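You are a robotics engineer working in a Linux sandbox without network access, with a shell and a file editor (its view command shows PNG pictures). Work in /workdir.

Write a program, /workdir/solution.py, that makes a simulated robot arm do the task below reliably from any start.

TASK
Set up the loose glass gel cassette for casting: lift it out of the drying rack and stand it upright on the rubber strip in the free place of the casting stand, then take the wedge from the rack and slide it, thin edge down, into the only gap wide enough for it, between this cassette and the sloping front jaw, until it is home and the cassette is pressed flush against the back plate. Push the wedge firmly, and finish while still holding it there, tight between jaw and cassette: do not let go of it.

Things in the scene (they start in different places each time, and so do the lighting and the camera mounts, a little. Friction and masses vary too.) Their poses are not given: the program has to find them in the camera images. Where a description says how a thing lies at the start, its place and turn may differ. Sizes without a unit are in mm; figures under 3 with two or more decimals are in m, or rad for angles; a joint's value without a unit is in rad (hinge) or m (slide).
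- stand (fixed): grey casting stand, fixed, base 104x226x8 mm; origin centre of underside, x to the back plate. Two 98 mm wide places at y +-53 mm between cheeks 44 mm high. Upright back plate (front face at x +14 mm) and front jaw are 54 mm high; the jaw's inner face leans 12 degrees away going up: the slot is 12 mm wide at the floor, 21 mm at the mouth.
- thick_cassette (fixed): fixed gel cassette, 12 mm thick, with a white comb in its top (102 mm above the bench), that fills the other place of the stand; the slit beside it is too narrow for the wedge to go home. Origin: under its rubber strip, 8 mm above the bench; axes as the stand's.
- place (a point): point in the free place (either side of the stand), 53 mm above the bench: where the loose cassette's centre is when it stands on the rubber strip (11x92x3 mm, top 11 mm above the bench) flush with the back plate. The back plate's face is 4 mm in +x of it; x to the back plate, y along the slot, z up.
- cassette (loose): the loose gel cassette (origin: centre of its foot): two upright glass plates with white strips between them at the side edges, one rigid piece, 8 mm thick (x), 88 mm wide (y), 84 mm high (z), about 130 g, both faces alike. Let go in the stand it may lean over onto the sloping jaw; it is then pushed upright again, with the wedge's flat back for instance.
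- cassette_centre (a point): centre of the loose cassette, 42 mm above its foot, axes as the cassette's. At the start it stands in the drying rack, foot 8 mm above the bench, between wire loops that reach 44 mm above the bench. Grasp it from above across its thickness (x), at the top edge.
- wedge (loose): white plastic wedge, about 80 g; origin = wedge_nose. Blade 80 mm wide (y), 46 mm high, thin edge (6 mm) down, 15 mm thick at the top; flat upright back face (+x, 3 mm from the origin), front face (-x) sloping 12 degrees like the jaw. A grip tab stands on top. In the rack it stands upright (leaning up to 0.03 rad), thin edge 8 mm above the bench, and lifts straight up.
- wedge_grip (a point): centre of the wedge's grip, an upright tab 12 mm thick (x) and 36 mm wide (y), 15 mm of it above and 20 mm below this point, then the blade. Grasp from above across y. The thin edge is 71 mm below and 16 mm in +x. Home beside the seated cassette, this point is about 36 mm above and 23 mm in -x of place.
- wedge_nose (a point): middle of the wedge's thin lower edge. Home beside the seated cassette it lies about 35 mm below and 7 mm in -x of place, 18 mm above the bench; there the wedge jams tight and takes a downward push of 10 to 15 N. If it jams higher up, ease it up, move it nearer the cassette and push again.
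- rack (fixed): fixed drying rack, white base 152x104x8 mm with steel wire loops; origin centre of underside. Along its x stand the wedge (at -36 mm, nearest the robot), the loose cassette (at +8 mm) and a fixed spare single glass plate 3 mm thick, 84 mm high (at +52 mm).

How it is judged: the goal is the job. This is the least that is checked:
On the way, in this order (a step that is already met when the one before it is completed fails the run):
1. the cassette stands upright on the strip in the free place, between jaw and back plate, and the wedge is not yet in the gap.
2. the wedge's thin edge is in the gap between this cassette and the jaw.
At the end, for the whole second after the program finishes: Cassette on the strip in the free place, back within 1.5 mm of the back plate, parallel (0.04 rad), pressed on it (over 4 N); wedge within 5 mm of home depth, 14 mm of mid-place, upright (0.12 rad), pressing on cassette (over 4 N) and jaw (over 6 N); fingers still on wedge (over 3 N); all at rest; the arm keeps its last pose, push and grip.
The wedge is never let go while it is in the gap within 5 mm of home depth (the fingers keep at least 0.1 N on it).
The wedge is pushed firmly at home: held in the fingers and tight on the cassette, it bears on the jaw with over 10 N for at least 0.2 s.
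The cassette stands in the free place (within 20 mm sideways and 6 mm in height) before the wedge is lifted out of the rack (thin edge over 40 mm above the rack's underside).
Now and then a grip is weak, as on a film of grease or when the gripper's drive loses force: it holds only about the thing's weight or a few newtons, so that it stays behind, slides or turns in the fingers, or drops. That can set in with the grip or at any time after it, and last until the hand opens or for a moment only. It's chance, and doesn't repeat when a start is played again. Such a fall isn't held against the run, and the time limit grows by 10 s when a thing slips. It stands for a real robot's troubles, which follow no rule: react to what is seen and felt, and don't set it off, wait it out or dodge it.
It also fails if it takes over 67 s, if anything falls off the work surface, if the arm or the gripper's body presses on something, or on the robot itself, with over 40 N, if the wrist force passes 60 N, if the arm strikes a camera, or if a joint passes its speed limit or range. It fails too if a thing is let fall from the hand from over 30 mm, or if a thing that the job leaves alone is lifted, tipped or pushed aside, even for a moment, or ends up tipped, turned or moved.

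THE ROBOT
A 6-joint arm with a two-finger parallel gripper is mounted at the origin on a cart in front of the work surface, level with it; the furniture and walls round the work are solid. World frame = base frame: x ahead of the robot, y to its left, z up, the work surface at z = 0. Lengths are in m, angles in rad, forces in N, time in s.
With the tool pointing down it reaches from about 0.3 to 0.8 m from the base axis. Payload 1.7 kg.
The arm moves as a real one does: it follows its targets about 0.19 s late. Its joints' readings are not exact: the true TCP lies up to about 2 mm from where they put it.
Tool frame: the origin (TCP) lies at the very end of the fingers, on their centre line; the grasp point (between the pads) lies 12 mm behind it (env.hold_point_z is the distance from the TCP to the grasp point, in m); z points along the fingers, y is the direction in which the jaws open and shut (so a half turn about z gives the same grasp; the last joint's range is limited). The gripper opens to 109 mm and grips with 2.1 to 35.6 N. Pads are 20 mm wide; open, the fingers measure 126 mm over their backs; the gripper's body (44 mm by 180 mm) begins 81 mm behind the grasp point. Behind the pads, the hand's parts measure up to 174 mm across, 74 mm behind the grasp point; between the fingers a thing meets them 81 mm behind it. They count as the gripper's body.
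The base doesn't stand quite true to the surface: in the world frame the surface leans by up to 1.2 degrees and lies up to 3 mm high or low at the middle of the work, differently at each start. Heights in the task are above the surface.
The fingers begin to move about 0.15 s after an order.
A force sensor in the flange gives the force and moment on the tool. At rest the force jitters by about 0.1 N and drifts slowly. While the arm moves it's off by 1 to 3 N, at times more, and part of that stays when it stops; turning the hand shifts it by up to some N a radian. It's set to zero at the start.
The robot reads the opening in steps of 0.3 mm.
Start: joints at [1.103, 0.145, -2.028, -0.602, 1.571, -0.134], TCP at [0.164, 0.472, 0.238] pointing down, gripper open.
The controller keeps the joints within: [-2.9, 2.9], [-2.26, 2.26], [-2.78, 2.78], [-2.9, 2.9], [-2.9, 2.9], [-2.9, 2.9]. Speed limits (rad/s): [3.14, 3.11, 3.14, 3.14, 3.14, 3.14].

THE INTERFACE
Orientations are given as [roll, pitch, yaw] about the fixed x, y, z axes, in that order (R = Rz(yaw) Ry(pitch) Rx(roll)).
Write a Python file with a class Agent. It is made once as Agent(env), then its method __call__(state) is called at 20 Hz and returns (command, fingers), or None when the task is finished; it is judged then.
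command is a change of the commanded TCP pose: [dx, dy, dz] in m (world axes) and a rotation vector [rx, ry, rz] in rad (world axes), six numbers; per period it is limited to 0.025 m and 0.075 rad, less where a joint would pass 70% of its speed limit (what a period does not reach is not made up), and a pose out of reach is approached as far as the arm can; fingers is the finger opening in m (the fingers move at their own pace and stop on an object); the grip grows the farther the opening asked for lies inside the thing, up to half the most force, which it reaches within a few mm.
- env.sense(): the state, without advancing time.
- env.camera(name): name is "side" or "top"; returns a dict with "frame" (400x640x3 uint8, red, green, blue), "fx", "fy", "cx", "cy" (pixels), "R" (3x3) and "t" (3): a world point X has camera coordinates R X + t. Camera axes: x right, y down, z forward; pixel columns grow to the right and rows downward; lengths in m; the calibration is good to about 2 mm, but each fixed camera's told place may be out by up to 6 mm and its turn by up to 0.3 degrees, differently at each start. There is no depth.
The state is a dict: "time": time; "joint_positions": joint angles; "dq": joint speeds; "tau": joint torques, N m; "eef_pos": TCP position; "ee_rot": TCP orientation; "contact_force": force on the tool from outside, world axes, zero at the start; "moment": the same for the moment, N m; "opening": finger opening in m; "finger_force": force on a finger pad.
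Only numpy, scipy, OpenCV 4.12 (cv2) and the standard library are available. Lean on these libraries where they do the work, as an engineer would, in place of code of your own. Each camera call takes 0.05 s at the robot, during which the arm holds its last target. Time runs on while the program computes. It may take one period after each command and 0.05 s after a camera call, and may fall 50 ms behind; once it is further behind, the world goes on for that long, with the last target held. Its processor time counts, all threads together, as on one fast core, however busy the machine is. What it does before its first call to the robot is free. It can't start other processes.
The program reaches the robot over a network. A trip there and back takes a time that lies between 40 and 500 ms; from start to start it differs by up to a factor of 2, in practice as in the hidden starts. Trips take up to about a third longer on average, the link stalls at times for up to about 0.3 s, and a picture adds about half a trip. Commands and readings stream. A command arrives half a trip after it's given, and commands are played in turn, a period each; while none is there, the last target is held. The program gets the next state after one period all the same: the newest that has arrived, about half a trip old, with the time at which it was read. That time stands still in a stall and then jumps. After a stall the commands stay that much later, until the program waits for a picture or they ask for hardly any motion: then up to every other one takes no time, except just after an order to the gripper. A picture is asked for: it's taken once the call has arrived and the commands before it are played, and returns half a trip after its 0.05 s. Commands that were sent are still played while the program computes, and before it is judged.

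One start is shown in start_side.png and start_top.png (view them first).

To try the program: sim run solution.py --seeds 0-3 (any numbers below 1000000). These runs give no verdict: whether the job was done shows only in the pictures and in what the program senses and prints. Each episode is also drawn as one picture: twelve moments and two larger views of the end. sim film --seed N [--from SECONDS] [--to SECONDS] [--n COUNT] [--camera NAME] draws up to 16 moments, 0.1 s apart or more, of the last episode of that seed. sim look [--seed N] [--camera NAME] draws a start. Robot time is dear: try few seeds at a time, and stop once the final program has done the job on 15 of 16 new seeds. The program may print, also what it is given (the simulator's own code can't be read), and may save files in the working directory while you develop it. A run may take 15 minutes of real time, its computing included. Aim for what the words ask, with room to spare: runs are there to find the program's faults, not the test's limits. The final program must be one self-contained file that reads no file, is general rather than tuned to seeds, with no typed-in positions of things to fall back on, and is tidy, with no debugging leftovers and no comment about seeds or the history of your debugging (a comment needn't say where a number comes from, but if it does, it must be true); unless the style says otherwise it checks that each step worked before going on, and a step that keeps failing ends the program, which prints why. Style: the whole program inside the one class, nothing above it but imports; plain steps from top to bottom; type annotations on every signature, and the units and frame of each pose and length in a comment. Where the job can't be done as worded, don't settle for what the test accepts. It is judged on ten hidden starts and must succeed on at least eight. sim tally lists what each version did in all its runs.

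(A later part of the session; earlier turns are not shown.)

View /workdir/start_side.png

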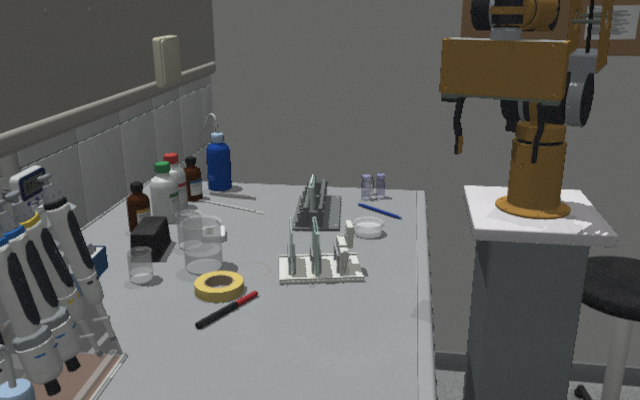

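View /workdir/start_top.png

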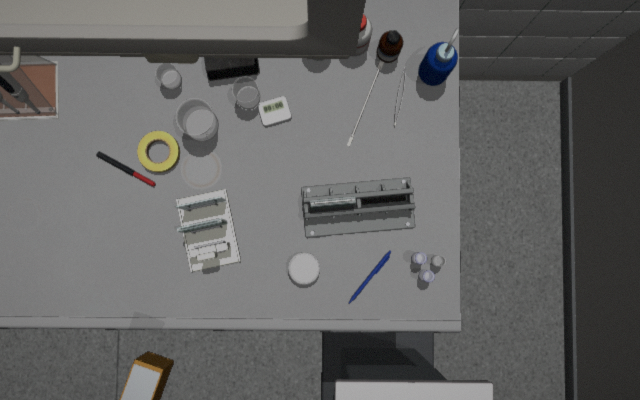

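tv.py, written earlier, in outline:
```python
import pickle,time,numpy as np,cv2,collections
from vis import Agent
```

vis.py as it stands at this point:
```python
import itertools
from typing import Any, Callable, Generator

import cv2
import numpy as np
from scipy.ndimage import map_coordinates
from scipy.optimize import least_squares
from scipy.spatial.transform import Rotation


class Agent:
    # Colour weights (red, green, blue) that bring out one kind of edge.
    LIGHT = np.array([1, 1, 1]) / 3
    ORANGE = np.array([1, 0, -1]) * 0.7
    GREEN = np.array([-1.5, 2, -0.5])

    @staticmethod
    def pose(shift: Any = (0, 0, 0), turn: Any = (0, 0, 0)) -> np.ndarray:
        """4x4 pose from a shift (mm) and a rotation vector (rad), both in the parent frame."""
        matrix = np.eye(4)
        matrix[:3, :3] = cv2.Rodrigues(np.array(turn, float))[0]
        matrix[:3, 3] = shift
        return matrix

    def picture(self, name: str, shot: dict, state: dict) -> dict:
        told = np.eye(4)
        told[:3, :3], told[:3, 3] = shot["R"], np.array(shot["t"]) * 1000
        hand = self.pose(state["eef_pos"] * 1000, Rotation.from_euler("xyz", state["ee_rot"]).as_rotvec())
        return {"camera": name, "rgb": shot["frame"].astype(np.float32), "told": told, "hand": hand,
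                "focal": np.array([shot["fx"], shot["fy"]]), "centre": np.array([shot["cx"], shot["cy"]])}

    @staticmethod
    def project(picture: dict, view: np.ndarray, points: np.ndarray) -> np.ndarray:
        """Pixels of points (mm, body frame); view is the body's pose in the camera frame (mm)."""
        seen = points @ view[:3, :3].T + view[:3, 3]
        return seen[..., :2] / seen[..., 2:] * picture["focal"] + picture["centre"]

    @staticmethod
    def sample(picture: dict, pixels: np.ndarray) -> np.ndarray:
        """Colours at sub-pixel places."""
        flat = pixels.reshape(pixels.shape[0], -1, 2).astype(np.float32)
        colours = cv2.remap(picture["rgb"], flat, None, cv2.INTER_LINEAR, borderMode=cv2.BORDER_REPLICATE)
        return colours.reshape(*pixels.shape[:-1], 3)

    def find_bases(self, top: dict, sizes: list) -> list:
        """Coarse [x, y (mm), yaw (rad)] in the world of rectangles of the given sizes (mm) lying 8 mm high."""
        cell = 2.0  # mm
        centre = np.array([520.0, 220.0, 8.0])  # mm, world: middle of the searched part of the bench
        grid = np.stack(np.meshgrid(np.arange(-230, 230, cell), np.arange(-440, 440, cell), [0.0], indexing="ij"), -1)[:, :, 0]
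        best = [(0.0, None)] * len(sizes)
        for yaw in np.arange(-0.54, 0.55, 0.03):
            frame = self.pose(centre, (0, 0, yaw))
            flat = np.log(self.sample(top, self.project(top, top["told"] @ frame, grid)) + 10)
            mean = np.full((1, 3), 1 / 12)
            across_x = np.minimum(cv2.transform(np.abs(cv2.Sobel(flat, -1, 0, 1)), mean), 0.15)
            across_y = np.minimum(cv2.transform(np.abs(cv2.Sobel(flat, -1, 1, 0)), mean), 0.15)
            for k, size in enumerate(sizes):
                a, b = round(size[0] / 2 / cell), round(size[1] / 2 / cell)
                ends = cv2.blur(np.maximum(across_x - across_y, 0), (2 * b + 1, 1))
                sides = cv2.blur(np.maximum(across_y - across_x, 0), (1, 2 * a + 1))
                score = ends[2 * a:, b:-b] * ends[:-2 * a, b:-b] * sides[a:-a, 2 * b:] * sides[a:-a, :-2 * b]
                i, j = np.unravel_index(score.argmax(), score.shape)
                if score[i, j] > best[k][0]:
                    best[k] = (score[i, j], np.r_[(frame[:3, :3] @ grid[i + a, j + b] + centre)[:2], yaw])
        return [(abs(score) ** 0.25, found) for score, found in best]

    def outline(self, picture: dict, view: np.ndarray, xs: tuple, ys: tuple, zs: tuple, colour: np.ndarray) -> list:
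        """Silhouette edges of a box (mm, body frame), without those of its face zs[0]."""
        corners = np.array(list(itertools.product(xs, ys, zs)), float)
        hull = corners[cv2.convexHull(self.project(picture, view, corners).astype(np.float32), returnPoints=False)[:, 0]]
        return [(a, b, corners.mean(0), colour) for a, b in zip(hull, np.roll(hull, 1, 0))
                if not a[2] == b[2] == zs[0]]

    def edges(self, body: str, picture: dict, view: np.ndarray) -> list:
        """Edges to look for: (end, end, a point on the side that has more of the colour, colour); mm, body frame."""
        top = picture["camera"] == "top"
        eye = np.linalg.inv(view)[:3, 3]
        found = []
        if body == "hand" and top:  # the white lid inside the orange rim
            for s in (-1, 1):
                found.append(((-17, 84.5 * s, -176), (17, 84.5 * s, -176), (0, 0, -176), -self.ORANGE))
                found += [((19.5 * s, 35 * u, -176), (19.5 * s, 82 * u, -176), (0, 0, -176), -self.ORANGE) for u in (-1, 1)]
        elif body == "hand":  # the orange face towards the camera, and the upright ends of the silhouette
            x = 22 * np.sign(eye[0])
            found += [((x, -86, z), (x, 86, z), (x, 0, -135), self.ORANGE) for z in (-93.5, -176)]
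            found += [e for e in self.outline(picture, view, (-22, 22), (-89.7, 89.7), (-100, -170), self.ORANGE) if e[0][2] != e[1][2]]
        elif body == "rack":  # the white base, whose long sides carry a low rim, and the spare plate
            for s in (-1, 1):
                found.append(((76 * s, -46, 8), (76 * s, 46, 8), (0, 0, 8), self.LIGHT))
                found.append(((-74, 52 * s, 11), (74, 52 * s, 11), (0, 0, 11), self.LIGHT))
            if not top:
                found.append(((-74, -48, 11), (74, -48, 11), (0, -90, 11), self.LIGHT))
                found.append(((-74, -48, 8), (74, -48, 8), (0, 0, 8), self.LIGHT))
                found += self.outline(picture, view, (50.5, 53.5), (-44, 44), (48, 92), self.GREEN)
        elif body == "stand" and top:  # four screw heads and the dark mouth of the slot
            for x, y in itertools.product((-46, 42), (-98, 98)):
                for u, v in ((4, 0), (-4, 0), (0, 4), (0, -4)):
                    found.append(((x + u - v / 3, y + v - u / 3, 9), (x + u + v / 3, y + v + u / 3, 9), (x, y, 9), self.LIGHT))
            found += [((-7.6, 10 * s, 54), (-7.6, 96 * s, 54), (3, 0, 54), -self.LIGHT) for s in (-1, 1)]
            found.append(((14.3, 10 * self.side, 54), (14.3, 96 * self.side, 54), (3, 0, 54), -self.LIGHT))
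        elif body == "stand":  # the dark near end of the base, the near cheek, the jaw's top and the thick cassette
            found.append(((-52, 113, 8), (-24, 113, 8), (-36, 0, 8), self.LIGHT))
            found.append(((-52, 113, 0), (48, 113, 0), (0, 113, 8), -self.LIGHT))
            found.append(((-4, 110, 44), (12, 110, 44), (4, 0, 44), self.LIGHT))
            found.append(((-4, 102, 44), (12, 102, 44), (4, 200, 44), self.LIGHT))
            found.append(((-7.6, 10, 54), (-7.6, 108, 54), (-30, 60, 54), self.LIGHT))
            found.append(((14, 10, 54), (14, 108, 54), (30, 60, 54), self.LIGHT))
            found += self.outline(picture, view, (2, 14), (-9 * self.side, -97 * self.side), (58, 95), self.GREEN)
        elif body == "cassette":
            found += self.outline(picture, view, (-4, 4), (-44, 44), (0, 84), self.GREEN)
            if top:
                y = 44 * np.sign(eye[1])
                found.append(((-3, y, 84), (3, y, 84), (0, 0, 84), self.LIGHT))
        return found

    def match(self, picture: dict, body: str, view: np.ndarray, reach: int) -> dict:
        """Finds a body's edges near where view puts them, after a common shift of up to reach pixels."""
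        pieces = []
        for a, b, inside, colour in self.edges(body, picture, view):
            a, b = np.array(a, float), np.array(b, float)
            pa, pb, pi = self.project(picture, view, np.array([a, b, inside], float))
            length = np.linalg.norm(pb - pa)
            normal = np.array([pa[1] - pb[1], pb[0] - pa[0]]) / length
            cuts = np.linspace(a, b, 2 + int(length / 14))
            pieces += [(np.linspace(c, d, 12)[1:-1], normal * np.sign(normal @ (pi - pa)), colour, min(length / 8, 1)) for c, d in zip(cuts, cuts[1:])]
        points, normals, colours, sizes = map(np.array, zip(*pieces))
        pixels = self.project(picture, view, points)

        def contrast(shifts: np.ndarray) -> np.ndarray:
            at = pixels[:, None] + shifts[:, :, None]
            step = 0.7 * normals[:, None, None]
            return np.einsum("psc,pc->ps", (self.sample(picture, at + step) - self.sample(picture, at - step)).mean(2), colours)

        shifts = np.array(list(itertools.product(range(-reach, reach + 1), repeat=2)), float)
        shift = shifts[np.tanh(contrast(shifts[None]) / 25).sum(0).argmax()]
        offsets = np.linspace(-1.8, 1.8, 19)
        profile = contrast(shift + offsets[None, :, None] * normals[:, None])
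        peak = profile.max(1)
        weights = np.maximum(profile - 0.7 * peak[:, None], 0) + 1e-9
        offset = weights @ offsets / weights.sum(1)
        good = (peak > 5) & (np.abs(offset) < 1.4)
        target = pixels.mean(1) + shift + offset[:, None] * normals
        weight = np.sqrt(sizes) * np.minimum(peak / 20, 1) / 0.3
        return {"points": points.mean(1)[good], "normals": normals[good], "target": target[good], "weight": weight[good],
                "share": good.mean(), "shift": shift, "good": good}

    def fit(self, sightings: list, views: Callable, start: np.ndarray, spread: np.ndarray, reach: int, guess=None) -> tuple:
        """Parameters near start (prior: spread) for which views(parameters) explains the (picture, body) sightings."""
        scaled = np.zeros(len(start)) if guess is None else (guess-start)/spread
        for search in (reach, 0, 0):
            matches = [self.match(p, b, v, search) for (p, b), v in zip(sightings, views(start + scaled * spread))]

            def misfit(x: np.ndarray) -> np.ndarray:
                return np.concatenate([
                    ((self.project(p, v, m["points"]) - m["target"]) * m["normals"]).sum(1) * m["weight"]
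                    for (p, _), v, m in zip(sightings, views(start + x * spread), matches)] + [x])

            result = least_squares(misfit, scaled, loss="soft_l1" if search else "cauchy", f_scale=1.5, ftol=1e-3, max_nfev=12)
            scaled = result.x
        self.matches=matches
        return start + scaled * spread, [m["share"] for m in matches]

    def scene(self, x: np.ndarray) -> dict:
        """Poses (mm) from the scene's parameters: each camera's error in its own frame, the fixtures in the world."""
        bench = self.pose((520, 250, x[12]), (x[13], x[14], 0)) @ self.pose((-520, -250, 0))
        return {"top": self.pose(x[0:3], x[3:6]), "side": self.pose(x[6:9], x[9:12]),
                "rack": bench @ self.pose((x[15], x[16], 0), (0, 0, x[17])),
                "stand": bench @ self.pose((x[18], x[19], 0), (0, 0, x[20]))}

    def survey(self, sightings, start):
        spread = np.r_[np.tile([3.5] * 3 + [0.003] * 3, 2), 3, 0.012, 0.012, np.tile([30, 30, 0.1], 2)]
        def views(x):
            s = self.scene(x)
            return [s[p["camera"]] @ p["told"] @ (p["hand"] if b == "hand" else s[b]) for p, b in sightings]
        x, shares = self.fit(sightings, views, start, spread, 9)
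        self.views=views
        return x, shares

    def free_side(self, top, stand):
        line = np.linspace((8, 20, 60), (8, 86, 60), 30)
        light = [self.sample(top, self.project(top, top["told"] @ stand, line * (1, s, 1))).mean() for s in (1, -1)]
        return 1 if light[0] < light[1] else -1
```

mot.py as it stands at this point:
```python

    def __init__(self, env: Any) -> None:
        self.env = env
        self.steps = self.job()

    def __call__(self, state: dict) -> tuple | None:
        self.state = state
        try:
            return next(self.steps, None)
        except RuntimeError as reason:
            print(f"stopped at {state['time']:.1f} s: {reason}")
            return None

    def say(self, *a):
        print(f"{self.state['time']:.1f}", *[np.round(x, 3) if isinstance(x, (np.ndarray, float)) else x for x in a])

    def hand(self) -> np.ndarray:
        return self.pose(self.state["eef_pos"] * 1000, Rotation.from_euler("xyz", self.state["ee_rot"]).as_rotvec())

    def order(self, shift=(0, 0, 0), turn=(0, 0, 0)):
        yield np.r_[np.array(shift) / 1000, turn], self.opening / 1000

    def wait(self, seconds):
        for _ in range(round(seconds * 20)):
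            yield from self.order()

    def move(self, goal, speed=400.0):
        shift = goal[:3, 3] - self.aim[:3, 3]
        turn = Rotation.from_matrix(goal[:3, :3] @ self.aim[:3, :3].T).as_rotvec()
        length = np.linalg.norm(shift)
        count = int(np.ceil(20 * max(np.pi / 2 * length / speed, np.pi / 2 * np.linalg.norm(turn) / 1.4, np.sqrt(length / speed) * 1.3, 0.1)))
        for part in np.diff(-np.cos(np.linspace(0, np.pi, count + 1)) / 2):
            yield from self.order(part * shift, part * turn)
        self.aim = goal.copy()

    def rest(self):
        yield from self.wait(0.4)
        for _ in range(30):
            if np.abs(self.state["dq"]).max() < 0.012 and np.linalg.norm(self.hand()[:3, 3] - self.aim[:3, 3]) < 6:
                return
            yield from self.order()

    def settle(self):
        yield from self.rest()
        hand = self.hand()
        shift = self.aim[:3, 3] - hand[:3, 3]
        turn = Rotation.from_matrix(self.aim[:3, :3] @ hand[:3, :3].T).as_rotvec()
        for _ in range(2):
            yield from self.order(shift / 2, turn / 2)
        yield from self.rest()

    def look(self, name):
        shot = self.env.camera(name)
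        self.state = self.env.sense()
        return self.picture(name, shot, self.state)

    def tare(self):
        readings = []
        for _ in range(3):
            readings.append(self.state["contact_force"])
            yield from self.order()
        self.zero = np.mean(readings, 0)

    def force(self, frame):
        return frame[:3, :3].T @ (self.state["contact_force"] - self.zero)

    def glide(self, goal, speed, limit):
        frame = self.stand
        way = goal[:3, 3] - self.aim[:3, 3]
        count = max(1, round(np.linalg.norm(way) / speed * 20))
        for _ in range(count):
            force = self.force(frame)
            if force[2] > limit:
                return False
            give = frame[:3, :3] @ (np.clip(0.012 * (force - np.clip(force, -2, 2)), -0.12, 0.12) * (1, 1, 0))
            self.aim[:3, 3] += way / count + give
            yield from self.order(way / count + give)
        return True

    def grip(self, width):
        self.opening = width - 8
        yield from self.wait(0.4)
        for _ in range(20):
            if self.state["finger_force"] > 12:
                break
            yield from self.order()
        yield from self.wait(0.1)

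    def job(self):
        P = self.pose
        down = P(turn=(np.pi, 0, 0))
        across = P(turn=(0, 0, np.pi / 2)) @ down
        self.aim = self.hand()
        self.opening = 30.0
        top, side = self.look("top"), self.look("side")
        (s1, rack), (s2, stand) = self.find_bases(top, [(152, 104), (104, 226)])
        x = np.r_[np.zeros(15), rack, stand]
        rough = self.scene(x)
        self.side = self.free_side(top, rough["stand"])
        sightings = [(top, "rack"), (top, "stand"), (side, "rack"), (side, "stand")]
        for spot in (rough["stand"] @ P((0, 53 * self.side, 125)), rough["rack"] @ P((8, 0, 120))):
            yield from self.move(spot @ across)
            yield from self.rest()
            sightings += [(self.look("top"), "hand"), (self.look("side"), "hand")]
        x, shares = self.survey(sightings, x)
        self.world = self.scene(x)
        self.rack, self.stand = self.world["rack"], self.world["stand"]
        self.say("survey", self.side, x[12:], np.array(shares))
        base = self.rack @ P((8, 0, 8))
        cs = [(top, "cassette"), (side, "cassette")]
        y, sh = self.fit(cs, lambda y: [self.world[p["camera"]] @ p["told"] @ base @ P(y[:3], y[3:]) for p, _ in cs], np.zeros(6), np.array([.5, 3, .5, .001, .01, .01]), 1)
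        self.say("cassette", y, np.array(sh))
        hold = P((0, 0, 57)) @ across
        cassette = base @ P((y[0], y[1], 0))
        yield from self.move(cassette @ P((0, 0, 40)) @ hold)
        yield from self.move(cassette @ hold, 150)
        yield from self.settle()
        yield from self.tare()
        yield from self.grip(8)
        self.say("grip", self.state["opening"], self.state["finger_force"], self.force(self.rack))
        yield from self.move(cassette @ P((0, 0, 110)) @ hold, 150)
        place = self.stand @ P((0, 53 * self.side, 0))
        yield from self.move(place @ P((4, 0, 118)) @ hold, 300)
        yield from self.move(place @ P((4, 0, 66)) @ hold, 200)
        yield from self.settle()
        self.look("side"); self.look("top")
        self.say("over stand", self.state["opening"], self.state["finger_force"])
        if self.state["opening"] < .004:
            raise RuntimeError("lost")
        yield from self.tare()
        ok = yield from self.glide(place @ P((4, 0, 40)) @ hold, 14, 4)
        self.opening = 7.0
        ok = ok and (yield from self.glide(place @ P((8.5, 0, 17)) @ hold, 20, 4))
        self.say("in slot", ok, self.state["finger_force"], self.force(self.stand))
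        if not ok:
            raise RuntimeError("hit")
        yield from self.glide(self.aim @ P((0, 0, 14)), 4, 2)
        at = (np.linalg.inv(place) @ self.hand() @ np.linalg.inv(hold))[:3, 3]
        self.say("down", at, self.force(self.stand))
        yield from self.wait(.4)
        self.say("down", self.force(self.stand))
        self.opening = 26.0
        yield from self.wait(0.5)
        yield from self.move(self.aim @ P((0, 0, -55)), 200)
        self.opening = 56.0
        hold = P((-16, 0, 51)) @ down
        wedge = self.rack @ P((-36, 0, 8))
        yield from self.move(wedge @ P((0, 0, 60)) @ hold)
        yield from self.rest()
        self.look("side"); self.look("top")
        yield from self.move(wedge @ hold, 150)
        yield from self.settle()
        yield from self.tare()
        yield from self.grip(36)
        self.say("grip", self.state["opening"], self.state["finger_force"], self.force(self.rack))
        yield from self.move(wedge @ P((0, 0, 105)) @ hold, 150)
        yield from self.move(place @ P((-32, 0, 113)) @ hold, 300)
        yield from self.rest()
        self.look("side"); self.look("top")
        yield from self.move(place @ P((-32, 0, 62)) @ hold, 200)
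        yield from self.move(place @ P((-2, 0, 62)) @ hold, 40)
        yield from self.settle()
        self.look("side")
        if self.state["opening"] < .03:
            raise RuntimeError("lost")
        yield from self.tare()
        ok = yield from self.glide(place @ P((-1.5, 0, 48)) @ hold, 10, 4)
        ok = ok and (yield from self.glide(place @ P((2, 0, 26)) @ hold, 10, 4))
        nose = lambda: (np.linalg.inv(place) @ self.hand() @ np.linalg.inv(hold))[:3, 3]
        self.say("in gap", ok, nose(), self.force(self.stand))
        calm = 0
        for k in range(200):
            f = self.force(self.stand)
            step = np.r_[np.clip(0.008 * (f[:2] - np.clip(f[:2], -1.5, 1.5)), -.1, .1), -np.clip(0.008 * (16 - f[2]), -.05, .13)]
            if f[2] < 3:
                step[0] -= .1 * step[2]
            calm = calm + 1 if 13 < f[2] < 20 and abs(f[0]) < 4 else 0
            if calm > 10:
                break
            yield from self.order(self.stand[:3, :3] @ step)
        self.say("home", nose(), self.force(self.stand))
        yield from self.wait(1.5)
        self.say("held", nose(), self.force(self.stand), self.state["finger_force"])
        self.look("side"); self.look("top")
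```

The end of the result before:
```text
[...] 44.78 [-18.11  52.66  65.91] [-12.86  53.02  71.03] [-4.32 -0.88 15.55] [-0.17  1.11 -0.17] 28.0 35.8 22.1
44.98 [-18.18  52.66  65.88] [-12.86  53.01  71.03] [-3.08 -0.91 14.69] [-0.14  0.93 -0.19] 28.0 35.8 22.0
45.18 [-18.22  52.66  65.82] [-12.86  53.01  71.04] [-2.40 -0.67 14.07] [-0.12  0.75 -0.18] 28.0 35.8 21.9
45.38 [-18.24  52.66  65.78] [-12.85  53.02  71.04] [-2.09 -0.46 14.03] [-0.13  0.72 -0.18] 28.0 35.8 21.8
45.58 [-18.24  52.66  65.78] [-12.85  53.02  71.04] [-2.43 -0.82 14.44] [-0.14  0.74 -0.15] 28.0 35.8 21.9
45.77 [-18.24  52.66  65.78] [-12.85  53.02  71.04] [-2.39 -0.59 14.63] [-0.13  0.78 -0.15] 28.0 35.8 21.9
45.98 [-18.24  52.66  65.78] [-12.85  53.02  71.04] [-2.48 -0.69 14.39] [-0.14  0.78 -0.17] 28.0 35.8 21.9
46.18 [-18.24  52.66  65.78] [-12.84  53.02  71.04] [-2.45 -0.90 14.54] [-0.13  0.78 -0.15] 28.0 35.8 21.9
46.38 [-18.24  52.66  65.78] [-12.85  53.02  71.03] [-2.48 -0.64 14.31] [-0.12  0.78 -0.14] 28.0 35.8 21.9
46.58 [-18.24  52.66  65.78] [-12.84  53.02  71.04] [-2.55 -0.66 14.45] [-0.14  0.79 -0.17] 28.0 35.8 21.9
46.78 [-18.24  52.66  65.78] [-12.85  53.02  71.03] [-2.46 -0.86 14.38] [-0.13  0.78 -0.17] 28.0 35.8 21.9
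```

```bash
cd /workdir; sed -i 's/-176/-182.5/g; s/-93\.5/-100/; s/(-100, -170)/(-106, -176)/; s/-135)/-140)/' vis.py
cat > re1.py <<'E'
from tv import *
import sys
for n in ('r2065_5127','r1993_4748'):
    d=pickle.load(open(f'log/{n}.pkl','rb'));A=Agent();P=[A.picture(a,b,c) for a,b,c,_ in d['I']];A.side=d['side']
    (s1,r),(s2,s)=A.find_bases(P[0],[(152,104),(104,226)])
    sg=[(P[0],'rack'),(P[0],'stand'),(P[1],'rack'),(P[1],'stand')]+[(p,'hand') for p in P[2:6]]
    x,sh=A.survey(sg,np.r_[np.zeros(15),r,s]);print(x[:12]*np.tile([1,1,1,1e3,1e3,1e3],2),x[12],x[13:15]*1e3,x[15:],np.array(sh))
    w=A.scene(x)
    for k in('rack','stand'):print(k,(np.linalg.inv(d['world'][k])@w[k])[:3,3])
    for (p,b),v,m in zip(sg,A.views(x),A.matches):print(b,((A.project(p,v,m['points'])-m['target'])*m['normals']).sum(1).round(1))
ims=[]
for p in P[6:]:
    c=A.project(p,p['told'],(w['stand']@[0,30,70,1])[:3]).astype(int)
    ims.append(cv2.resize(p['rgb'][c[1]-50:c[1]+50,c[0]-45:c[0]+45,::-1].astype(np.uint8),None,fx=7,fy=7,interpolation=cv2.INTER_CUBIC))
cv2.imwrite('m.png',np.vstack([np.hstack(ims[i:i+3]) for i in (0,3,6)]))
E
python3 re1.py
```

View /workdir/m.png

```text
[ 0.96 -2.18  1.89  1.05 -0.9   4.75 -1.71  2.5   3.48 -4.34  1.68 -1.07] 2.366836368713243 [10.19  1.54] [436.36 448.82   0.22 518.81 125.13  -0.24] [1.   1.   0.94 0.89 0.88 1.   0.75 1.  ]
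rack [-0.05  0.06  6.51]
stand [-0.05  0.09  6.52]
rack [-0.4 -0.4 -0.4 -0.4  0.1  0.1  0.   0.1  0.  -0.  -0.5 -0.6 -0.6 -0.6 -0.   0.4  0.  -0.1  0.   0.1]
stand [-0.1  0.4 -0.2 -0.1  0.   0.4  0.3 -0.2 -0.2 -0.3 -0.2 -0.   0.2  0.1 -0.1 -0.1  0.1  0.1  0.1  0.1  0.1  0.1  0.1  0.1  0.2  0.2  0.2  0.2]
rack [-0.7 -0.4  0.7  0.8  0.7  0.8  0.7 -0.6 -0.4 -0.1 -0.   0.  -0.1  0.  -0.1  0.   0.1 -0.2  0.1  0.3  0.   0.3 -0.2 -0.2 -0.3 -0.2 -0.4 -0.1 -0.1  0.1 -0.3  0.6 -0.1  0.1]
stand [ 0.7 -0.3 -0.2 -0.3 -0.3  0.6  0.2 -0.2 -0.1  0.1  0.2 -0.3 -0.3  0.4  0.1 -0.2]
hand [ 0.2  0.2 -1.   0.  -0.1 -0.1  0.1  0.  -0.3 -0.3 -0.4  0.   0.1  0.1]
hand [-0.  -0.  -0.   0.1  0.   0.   0.1 -0.2  0.2 -0.  -0.1 -0.2  0.1  0.2  0.1 -0.  -0.1  0. ]
hand [ 0.   0.  -0.  -0.   0.3  0.2 -0.  -0.2 -0.2  0.   0.1  0.1]
hand [-0.1  0.  -0.1  0.1 -0.   0.2  0.1  0.1  0.1 -0.1  0.2  0.   0.   0.2 -0.2 -0.  -0.4  0.2  0.2  0.1  0.3  0.1]
[-4.58  2.88  4.76 -1.01 -1.41  0.35 -1.76 -1.04  3.05 -0.21  2.83  0.05] -1.2429453804877275 [-1.65 17.56] [510.34 433.47  -0.22 531.82 181.8    0.22] [0.95 1.   0.69 0.94 0.62 1.   0.88 1.  ]
rack [-0.18  0.1   6.66]
stand [-0.09  0.29  6.68]
rack [-1.2 -1.2 -1.3 -0.2 -0.1 -0.1 -0.1 -0.1 -0.1 -0.1 -0.1 -0.  -0.   0.1 -0.1 -0.2 -0.  -0.2 -0.2]
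stand [ 0.3  0.1 -0.3  0.3 -0.3  0.6 -0.1  0.   0.2 -0.2 -0.5  0.   0.1 -0.   0.  -0.2 -0.  -0.1 -0.  -0.   0.1  0.2  0.2  0.2  0.   0.   0.  -0. ]
rack [-0.2  0.4  0.4  0.5 -0.1 -0.2 -0.1  0.1  0.   0.1  0.   0.2 -0.1 -0.1 -0.2 -0.2 -0.1  0.1 -0.4  0.  -0.5 -0.4  0.6  0.6  1.1]
stand [ 0.3 -0.1  0.3  0.8  0.6  0.2  0.   0.2 -0.7 -0.5  0.  -0.3 -0.2 -0.7  0.5 -0. ]
hand [ 0.9 -0.  -0.1 -0.1 -0.3 -0.4 -0.5 -0.   0.   0.1]
hand [-0.3 -0.  -0.  -0.   0.1  0.  -0.1  0.1 -0.  -0.  -0.1 -0.  -0.1 -0.   0.3  0.1 -0.2 -0.  -0.3 -0.3]
hand [-0.1 -0.   0.3  0.  -0.1 -0.1  0.3  0.2 -0.1 -0.2 -0.2  0.4  0.2  0.5]
hand [-0.   0.1  0.  -0.   0.  -0.  -0.1  0.   0.  -0.  -0.2  0.   0.   0.1 -0.  -0.1 -0.4 -0.1  0.   0.2]
```

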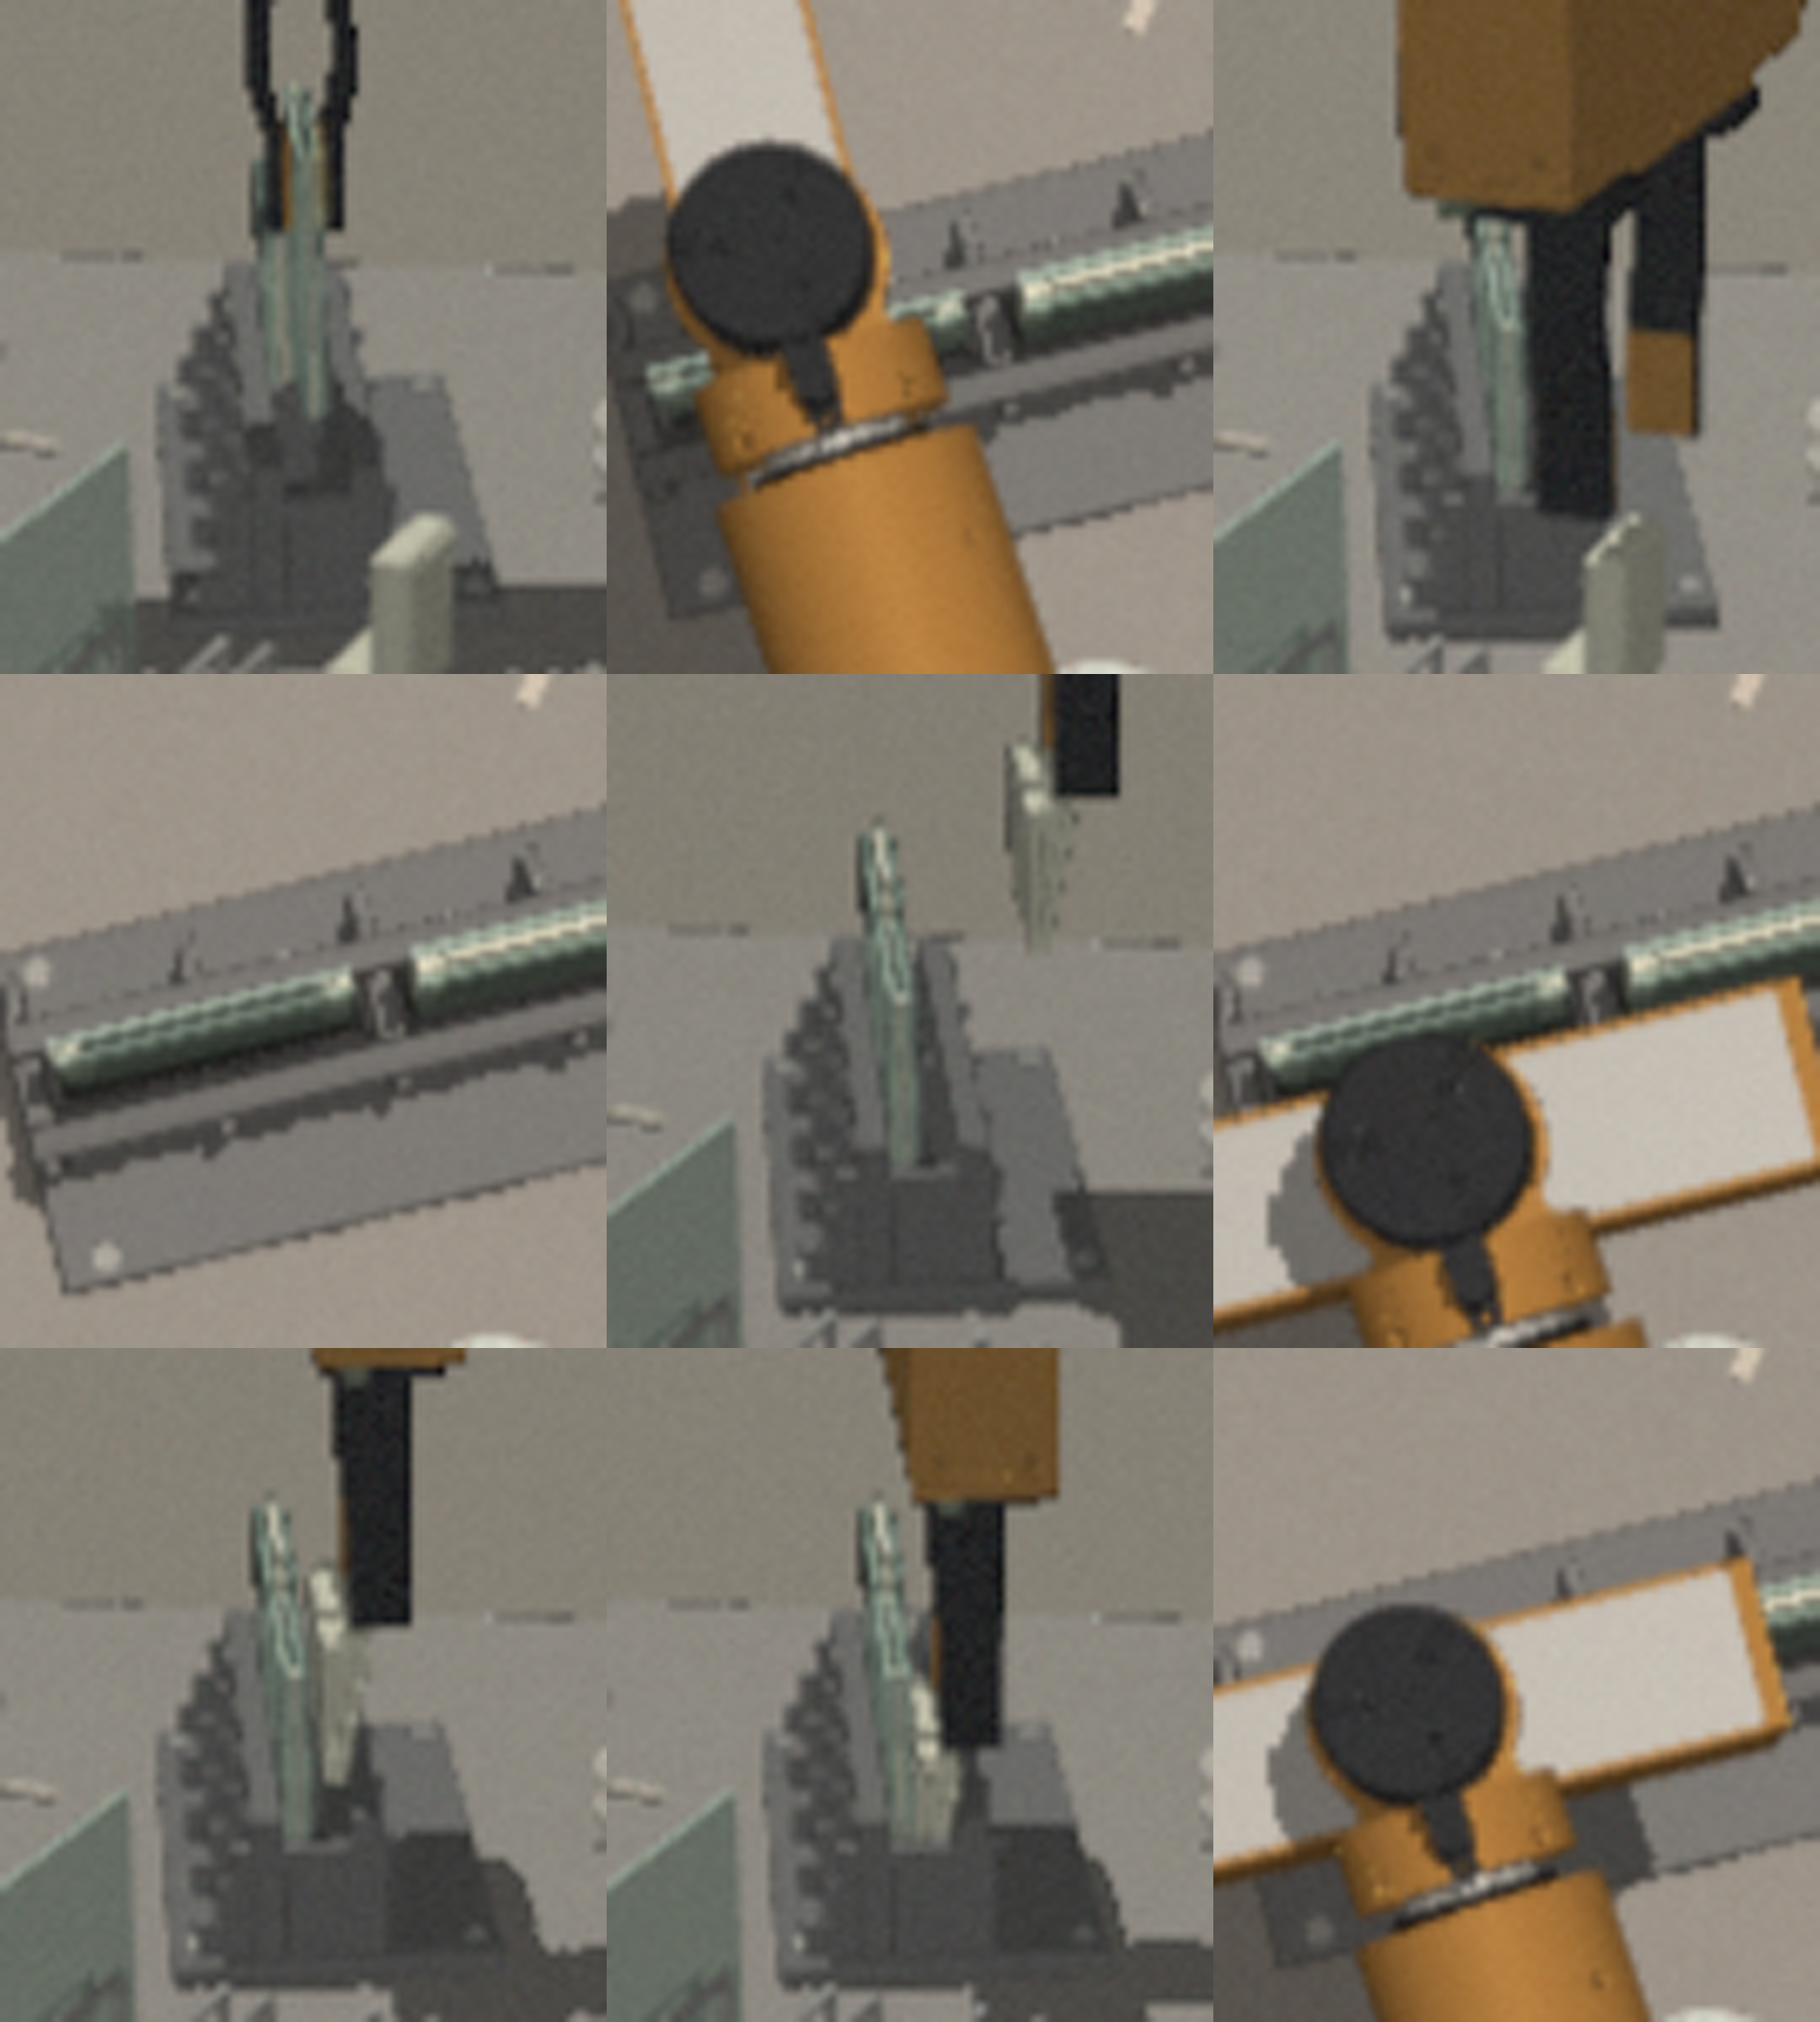

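```bash
cd /workdir; python3 - <<'E'
s=open('mot.py').read()
i=s.index("    def move(self");j=s.index("    def rest(self")
s=s[:i]+'''    def move(self, *legs, watch=None):
        """legs: (goal, speed)"""
        plan = np.zeros((400, 6))
        begin = end = 0
        for goal, speed in legs:
            shift = goal[:3, 3] - self.aim[:3, 3]
            turn = Rotation.from_matrix(goal[:3, :3] @ self.aim[:3, :3].T).as_rotvec()
            time = np.linalg.norm(shift) / speed
            count = int(np.ceil(20 * max(np.pi / 2 * time, np.pi / 2 * np.linalg.norm(turn) / 1.35, 1.2 * np.sqrt(time), 0.1)))
            begin = end - min(count, end - begin) // 4
            end = begin + count
            plan[begin:end] += np.outer(np.diff(-np.cos(np.linspace(0, np.pi, count + 1)) / 2), np.r_[shift, turn])
            self.aim = goal.copy()
        for step in plan[:end]:
            yield from self.order(step[:3], step[3:])

'''+s[j:]
i=s.index("        hold = P((0, 0, 57))")
s=s[:i]+'''        cassette = base @ P((y[0], y[1], 0))
        place = self.stand @ P((0, 53 * self.side, 0))
        inv = np.linalg.inv
        for attempt in range(3):
            hold = P((0, 0, 57)) @ across
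            self.opening = 30.0
            yield from self.move((cassette @ P((0, 0, 45)) @ hold, 200), (cassette @ hold, 150))
            yield from self.settle()
            yield from self.tare()
            yield from self.grip(8)
            hold[2, 3] = (inv(cassette) @ self.hand())[2, 3]
            self.say("grip", self.state["opening"], self.state["finger_force"], self.force(self.rack), (inv(cassette) @ self.hand())[:3, 3])
            yield from self.move((cassette @ P((0, 0, 120)) @ hold, 200), (place @ P((4, 0, 128)) @ hold, 380), (place @ P((4, 0, 63)) @ hold, 200))
            yield from self.settle()
            self.say("over stand", self.state["opening"], self.state["finger_force"])
            if self.state["opening"] > .004:
                break
            self.opening = 30.0
            yield from self.move((self.aim @ P((0, 0, -30)), 200), (cassette @ P((0, 0, 70)) @ hold, 380))
            yield from self.rest()
            pics = [self.look("side"), self.look("top")]
            y, sh = self.fit([(pics[0], "cassette")], lambda y: [self.world["side"] @ pics[0]["told"] @ base @ P(y[:3], y[3:])], np.zeros(6), np.array([.5, 3, .5, .001, .01, .01]), 1)
            self.say("again", y, sh)
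            if sh[0] < .6:
                raise RuntimeError("lost")
        yield from self.tare()
        ok = yield from self.glide(place @ P((4, 0, 38)) @ hold, 16, 4)
        ok = ok and (yield from self.glide(place @ P((8.5, 0, 16)) @ hold, 20, 4))
        self.say("in slot", ok, self.state["finger_force"], self.force(self.stand))
        yield from self.glide(self.aim @ P((0, 0, 14)), 4, 2)
        at = (inv(place) @ self.hand() @ inv(hold))[:3, 3]
        self.say("down", at, self.force(self.stand))
        if at[2] > 40:
            raise RuntimeError("hit")
        self.opening = 26.0
        yield from self.wait(0.4)
        wedge = self.rack @ P((-36, 0, 8))
        hold = P((-16, 0, 51)) @ down
        yield from self.move((self.aim @ P((0, 0, -65)), 200), (wedge @ P((0, 0, 65)) @ hold, 380))
        for attempt in range(3):
            hold = P((-16, 0, 51)) @ down
            self.opening = 56.0
            yield from self.rest()
            self.look("side"); self.look("top")
            yield from self.move((wedge @ hold, 150))
            yield from self.settle()
            self.say("open", self.state["finger_force"])
            yield from self.tare()
            yield from self.grip(36)
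            hold[:3, 3] = (inv(wedge) @ self.hand())[:3, 3] * (1, 0, 1)
            self.say("grip", self.state["opening"], self.state["finger_force"], self.force(self.rack), hold[:3, 3])
            yield from self.move((wedge @ P((0, 0, 120)) @ hold, 200), (place @ P((-28, 0, 128)) @ hold, 380))
            yield from self.rest()
            self.look("side")
            if self.state["opening"] > .03:
                break
            self.say("lost wedge")
            yield from self.move((wedge @ P((0, 0, 65)) @ hold, 380))
        yield from self.move((place @ P((-28, 0, 62)) @ hold, 200), (place @ P((-2, 0, 61)) @ hold, 60))
        yield from self.settle()
        self.look("side")
        if self.state["opening"] < .03:
            raise RuntimeError("lost")
        yield from self.tare()
        ok = yield from self.glide(place @ P((-1.5, 0, 48)) @ hold, 12, 4)
        ok = ok and (yield from self.glide(place @ P((1.6, 0, 23)) @ hold, 14, 4))
        nose = lambda: (inv(place) @ self.hand() @ inv(hold))[:3, 3]
        self.say("in gap", ok, nose(), self.force(self.stand))
        calm = 0
        for k in range(200):
            f = self.force(self.stand)
            step = np.r_[np.clip(0.012 * (f[:2] - np.clip(f[:2], -1, 1)), -.15, .15), -np.clip(0.011 * (16.5 - f[2]), -.05, .15)]
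            if f[2] < 4:
                step[0] -= .1 * step[2]
            else:
                step[0] += .7 * step[2]
            calm = calm + 1 if 14.5 < f[2] < 20 and abs(f[0]) < 4 else 0
            if calm > 10:
                break
            yield from self.order(self.stand[:3, :3] @ step)
        self.say("home", nose(), self.force(self.stand))
        yield from self.wait(1.5)
        self.say("held", nose(), self.force(self.stand), self.state["finger_force"])
        self.look("side"); self.look("top")
'''
s=s.replace("self.move(spot @ across)","self.move((spot @ across, 400))").replace("self.opening = width - 8","self.opening = 0.0")
s=s.replace('''        self.env = env
''','''        self.env = env
        np.set_printoptions(precision=3, suppress=True, linewidth=200)
''')
open('mot.py','w').write(s)
E
cat vis.py mot.py logtail.py > dev.py; sim run dev.py --seeds 2-7
```

```text
seed 2: ran (47.98 s, 0.38 s of it while the program computed)
  peaks (forces smoothed over 0.04 s; joint_speed as a share of its limit): {'wrist_N': 27.59, 'joint_speed': 0.58}
  printed:
    6.3 survey -1 [ -3.776  -0.011  -0.003 484.956 328.978  -0.081 539.67   13.946   0.211] [1.    1.    0.594 0.933 0.688 1.    0.812 1.   ]
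    6.3 cassette [-0.332 -5.857  0.311  0.    -0.001  0.007] [1.    0.889]
    9.0 grip 0.008 17.688 [-4.85  -0.02   4.579] [-0.413 -0.286 56.097]
    13.0 over stand 0.008 17.755
    15.8 in slot True 17.756 [-0.486  0.749  0.28 ]
    19.3 down [7.955 0.382 2.324] [ 0.114  0.684 -0.015]
    25.5 open 7.05
    26.2 grip 0.036 22.178 [ 5.806  7.468 -7.453] [-15.363   0.     52.211]
    34.8 in gap True [ 1.321  0.171 27.544] [ 2.025 -0.111  1.567]
    44.8 home [ 5.109 -0.454  9.   ] [-4.335  3.656 26.375]
    46.3 held [ 5.057 -0.435  8.974] [-0.725  2.131 23.297] 24.151
    log r2102_4898
seed 3: ran (43.63 s, 0.39 s of it while the program computed)
  peaks (forces smoothed over 0.04 s; joint_speed as a share of its limit): {'wrist_N': 16.91, 'joint_speed': 0.53}
  printed:
    6.1 survey 1 [ -2.09    0.003  -0.013 522.761 396.005  -0.128 527.717  69.126   0.042] [1.    1.    0.8   0.938 0.562 1.    0.875 1.   ]
    6.1 cassette [-0.032 -3.303  0.096  0.    -0.003 -0.002] [1.  0.9]
    8.9 grip 0.008 17.791 [-0.141 -0.089  0.237] [-0.231 -0.077 56.259]
    12.5 over stand 0.008 17.792
    15.3 in slot True 17.792 [-0.506  0.203  0.184]
    16.9 down [ 8.559 -0.195 10.374] [-3.005  0.057  4.311]
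    22.8 open 0.0
    23.6 grip 0.036 17.771 [-0.486  0.006 -1.36 ] [-16.905  -0.     49.213]
    32.1 in gap True [ 1.094 -0.126 28.096] [5.063 0.334 3.646]
    40.2 home [ 5.247  0.499 17.795] [ 0.192 -0.757 18.518]
    41.7 held [ 5.25   0.498 17.791] [-0.045 -0.731 18.677] 17.801
    log r2009_4882
seed 4: ran (40.93 s, 0.4 s of it while the program computed)
  peaks (forces smoothed over 0.04 s; joint_speed as a share of its limit): {'wrist_N': 15.9, 'joint_speed': 0.59}
  printed:
    6.1 survey -1 [  1.169  -0.004   0.014 484.737 440.347   0.08  520.266 119.574   0.175] [1.    1.    0.743 0.938 0.625 1.    0.812 1.   ]
    6.1 cassette [-0.01  -3.659  0.122 -0.     0.001  0.001] [0.625 0.9  ]
    8.8 grip 0.008 17.795 [-0.136  0.08  -0.036] [-0.162 -0.198 56.263]
    12.6 over stand 0.008 17.795
    15.4 in slot True 17.796 [-0.847 -0.289  0.462]
    16.8 down [ 8.707 -0.153 10.865] [-2.155  0.167  3.074]
    22.4 open 0.0
    23.1 grip 0.036 17.79 [ 0.187 -0.125 -0.16 ] [-16.871  -0.     49.625]
    31.6 in gap True [ 1.869 -0.071 27.103] [2.218 0.065 2.988]
    37.7 home [ 4.403 -0.094 20.057] [ 3.957  0.593 15.866]
    39.2 held [ 4.436 -0.096 19.98 ] [ 4.066  0.261 16.196] 17.795
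    log r2023_5106
seed 5: ran (39.55 s, 0.37 s of it while the program computed)
  peaks (forces smoothed over 0.04 s; joint_speed as a share of its limit): {'wrist_N': 15.14, 'joint_speed': 0.55}
  printed:
    5.2 survey 1 [ -1.527   0.017   0.    444.737 481.524   0.262 490.89  191.898  -0.089] [0.95  1.    0.917 1.    0.812 1.    0.75  1.   ]
    5.2 cassette [-0.1   -0.605  0.136 -0.    -0.002 -0.003] [0.875 0.909]
    8.0 grip 0.008 17.795 [-0.192  0.025 -0.581] [-0.063 -0.269 56.296]
    11.3 over stand 0.008 17.795
    14.1 in slot True 17.795 [-0.787 -0.332  0.25 ]
    15.4 down [ 8.572 -0.326 10.889] [-1.998 -0.706  2.514]
    20.7 open 0.0
    21.4 grip 0.036 17.787 [ 0.25  -0.162  0.346] [-16.95   -0.     49.354]
    29.4 in gap True [ 1.401 -0.21  26.851] [ 1.667 -0.091  1.591]
    36.3 home [ 4.312  0.575 19.43 ] [ 3.744 -0.466 15.395]
    37.8 held [ 4.32   0.582 19.4  ] [ 3.823 -0.791 16.196] 17.799
    log r2020_4971
seed 6: ran (54.14 s, 0.41 s of it while the program computed)
  peaks (forces smoothed over 0.04 s; joint_speed as a share of its limit): {'wrist_N': 26.6, 'joint_speed': 0.55}
  printed:
    6.2 survey -1 [  0.763   0.002   0.011 514.517 359.122  -0.146 521.232  74.402   0.185] [0.95  1.    0.656 1.    0.625 1.    0.812 1.   ]
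    6.2 cassette [ 0.366  0.833  0.35   0.     0.005 -0.002] [0.625 0.889]
    9.0 grip 0.008 17.781 [0.218 0.328 0.289] [-0.248 -0.198 56.178]
    12.9 over stand 0.008 17.78
    15.7 in slot True 17.781 [ 0.336  1.631 -0.45 ]
    17.6 down [ 9.101 -0.24  10.516] [-1.05   0.541  2.2  ]
    23.8 open 0.0
    24.5 grip 0.036 17.797 [ 0.356 -0.743  0.002] [-16.175   0.     50.357]
    27.5 lost wedge
    31.7 open 0.0
    32.4 grip 0.036 17.8 [-0.457 -0.04   0.26 ] [-16.369  -0.     50.051]
    40.9 in gap True [ 1.475  0.118 26.865] [1.695 0.364 1.064]
    50.9 home [ 4.835 -0.529 17.625] [-2.21   0.428 22.314]
    52.4 held [ 4.794 -0.514 17.632] [ 1.034 -0.502 17.955] 17.805
    log r1736_4953
seed 7: ran (41.23 s, 0.39 s of it while the program computed)
  peaks (forces smoothed over 0.04 s; joint_speed as a share of its limit): {'wrist_N': 17.48, 'joint_speed': 0.54}
  printed:
    5.3 survey 1 [  1.323   0.015  -0.011 501.694 348.259   0.3   554.861  83.548  -0.135] [1.    1.    0.829 0.889 0.75  1.    0.5   1.   ]
    5.3 cassette [-0.036  2.007  0.287 -0.     0.001 -0.001] [1.  0.9]
    7.9 grip 0.008 17.791 [0.001 0.135 0.081] [-0.078 -0.47  56.306]
    11.2 over stand 0.008 17.791
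    14.0 in slot True 17.79 [-0.151  0.193 -0.425]
    15.7 down [ 8.612 -0.151 10.647] [-1.672 -0.721  2.902]
    21.0 open 0.0
    21.7 grip 0.036 17.798 [0.261 0.198 0.453] [-16.435  -0.     50.124]
    29.5 in gap True [ 0.232 -0.115 26.267] [0.181 0.83  1.071]
    38.0 home [ 4.278  0.551 17.892] [ 0.497 -2.089 18.098]
    39.5 held [ 4.284  0.542 17.895] [-0.179 -2.114 18.273] 17.8
    log r1781_4852
seed 2 drawn, picture: /workdir/pics/film_18_2.png
seed 3 drawn, picture: /workdir/pics/film_18_3.png
seed 4 drawn, picture: /workdir/pics/film_18_4.png
seed 5 drawn, picture: /workdir/pics/film_18_5.png
seed 6 drawn, picture: /workdir/pics/film_18_6.png
seed 7 drawn, picture: /workdir/pics/film_18_7.png
6 run
```

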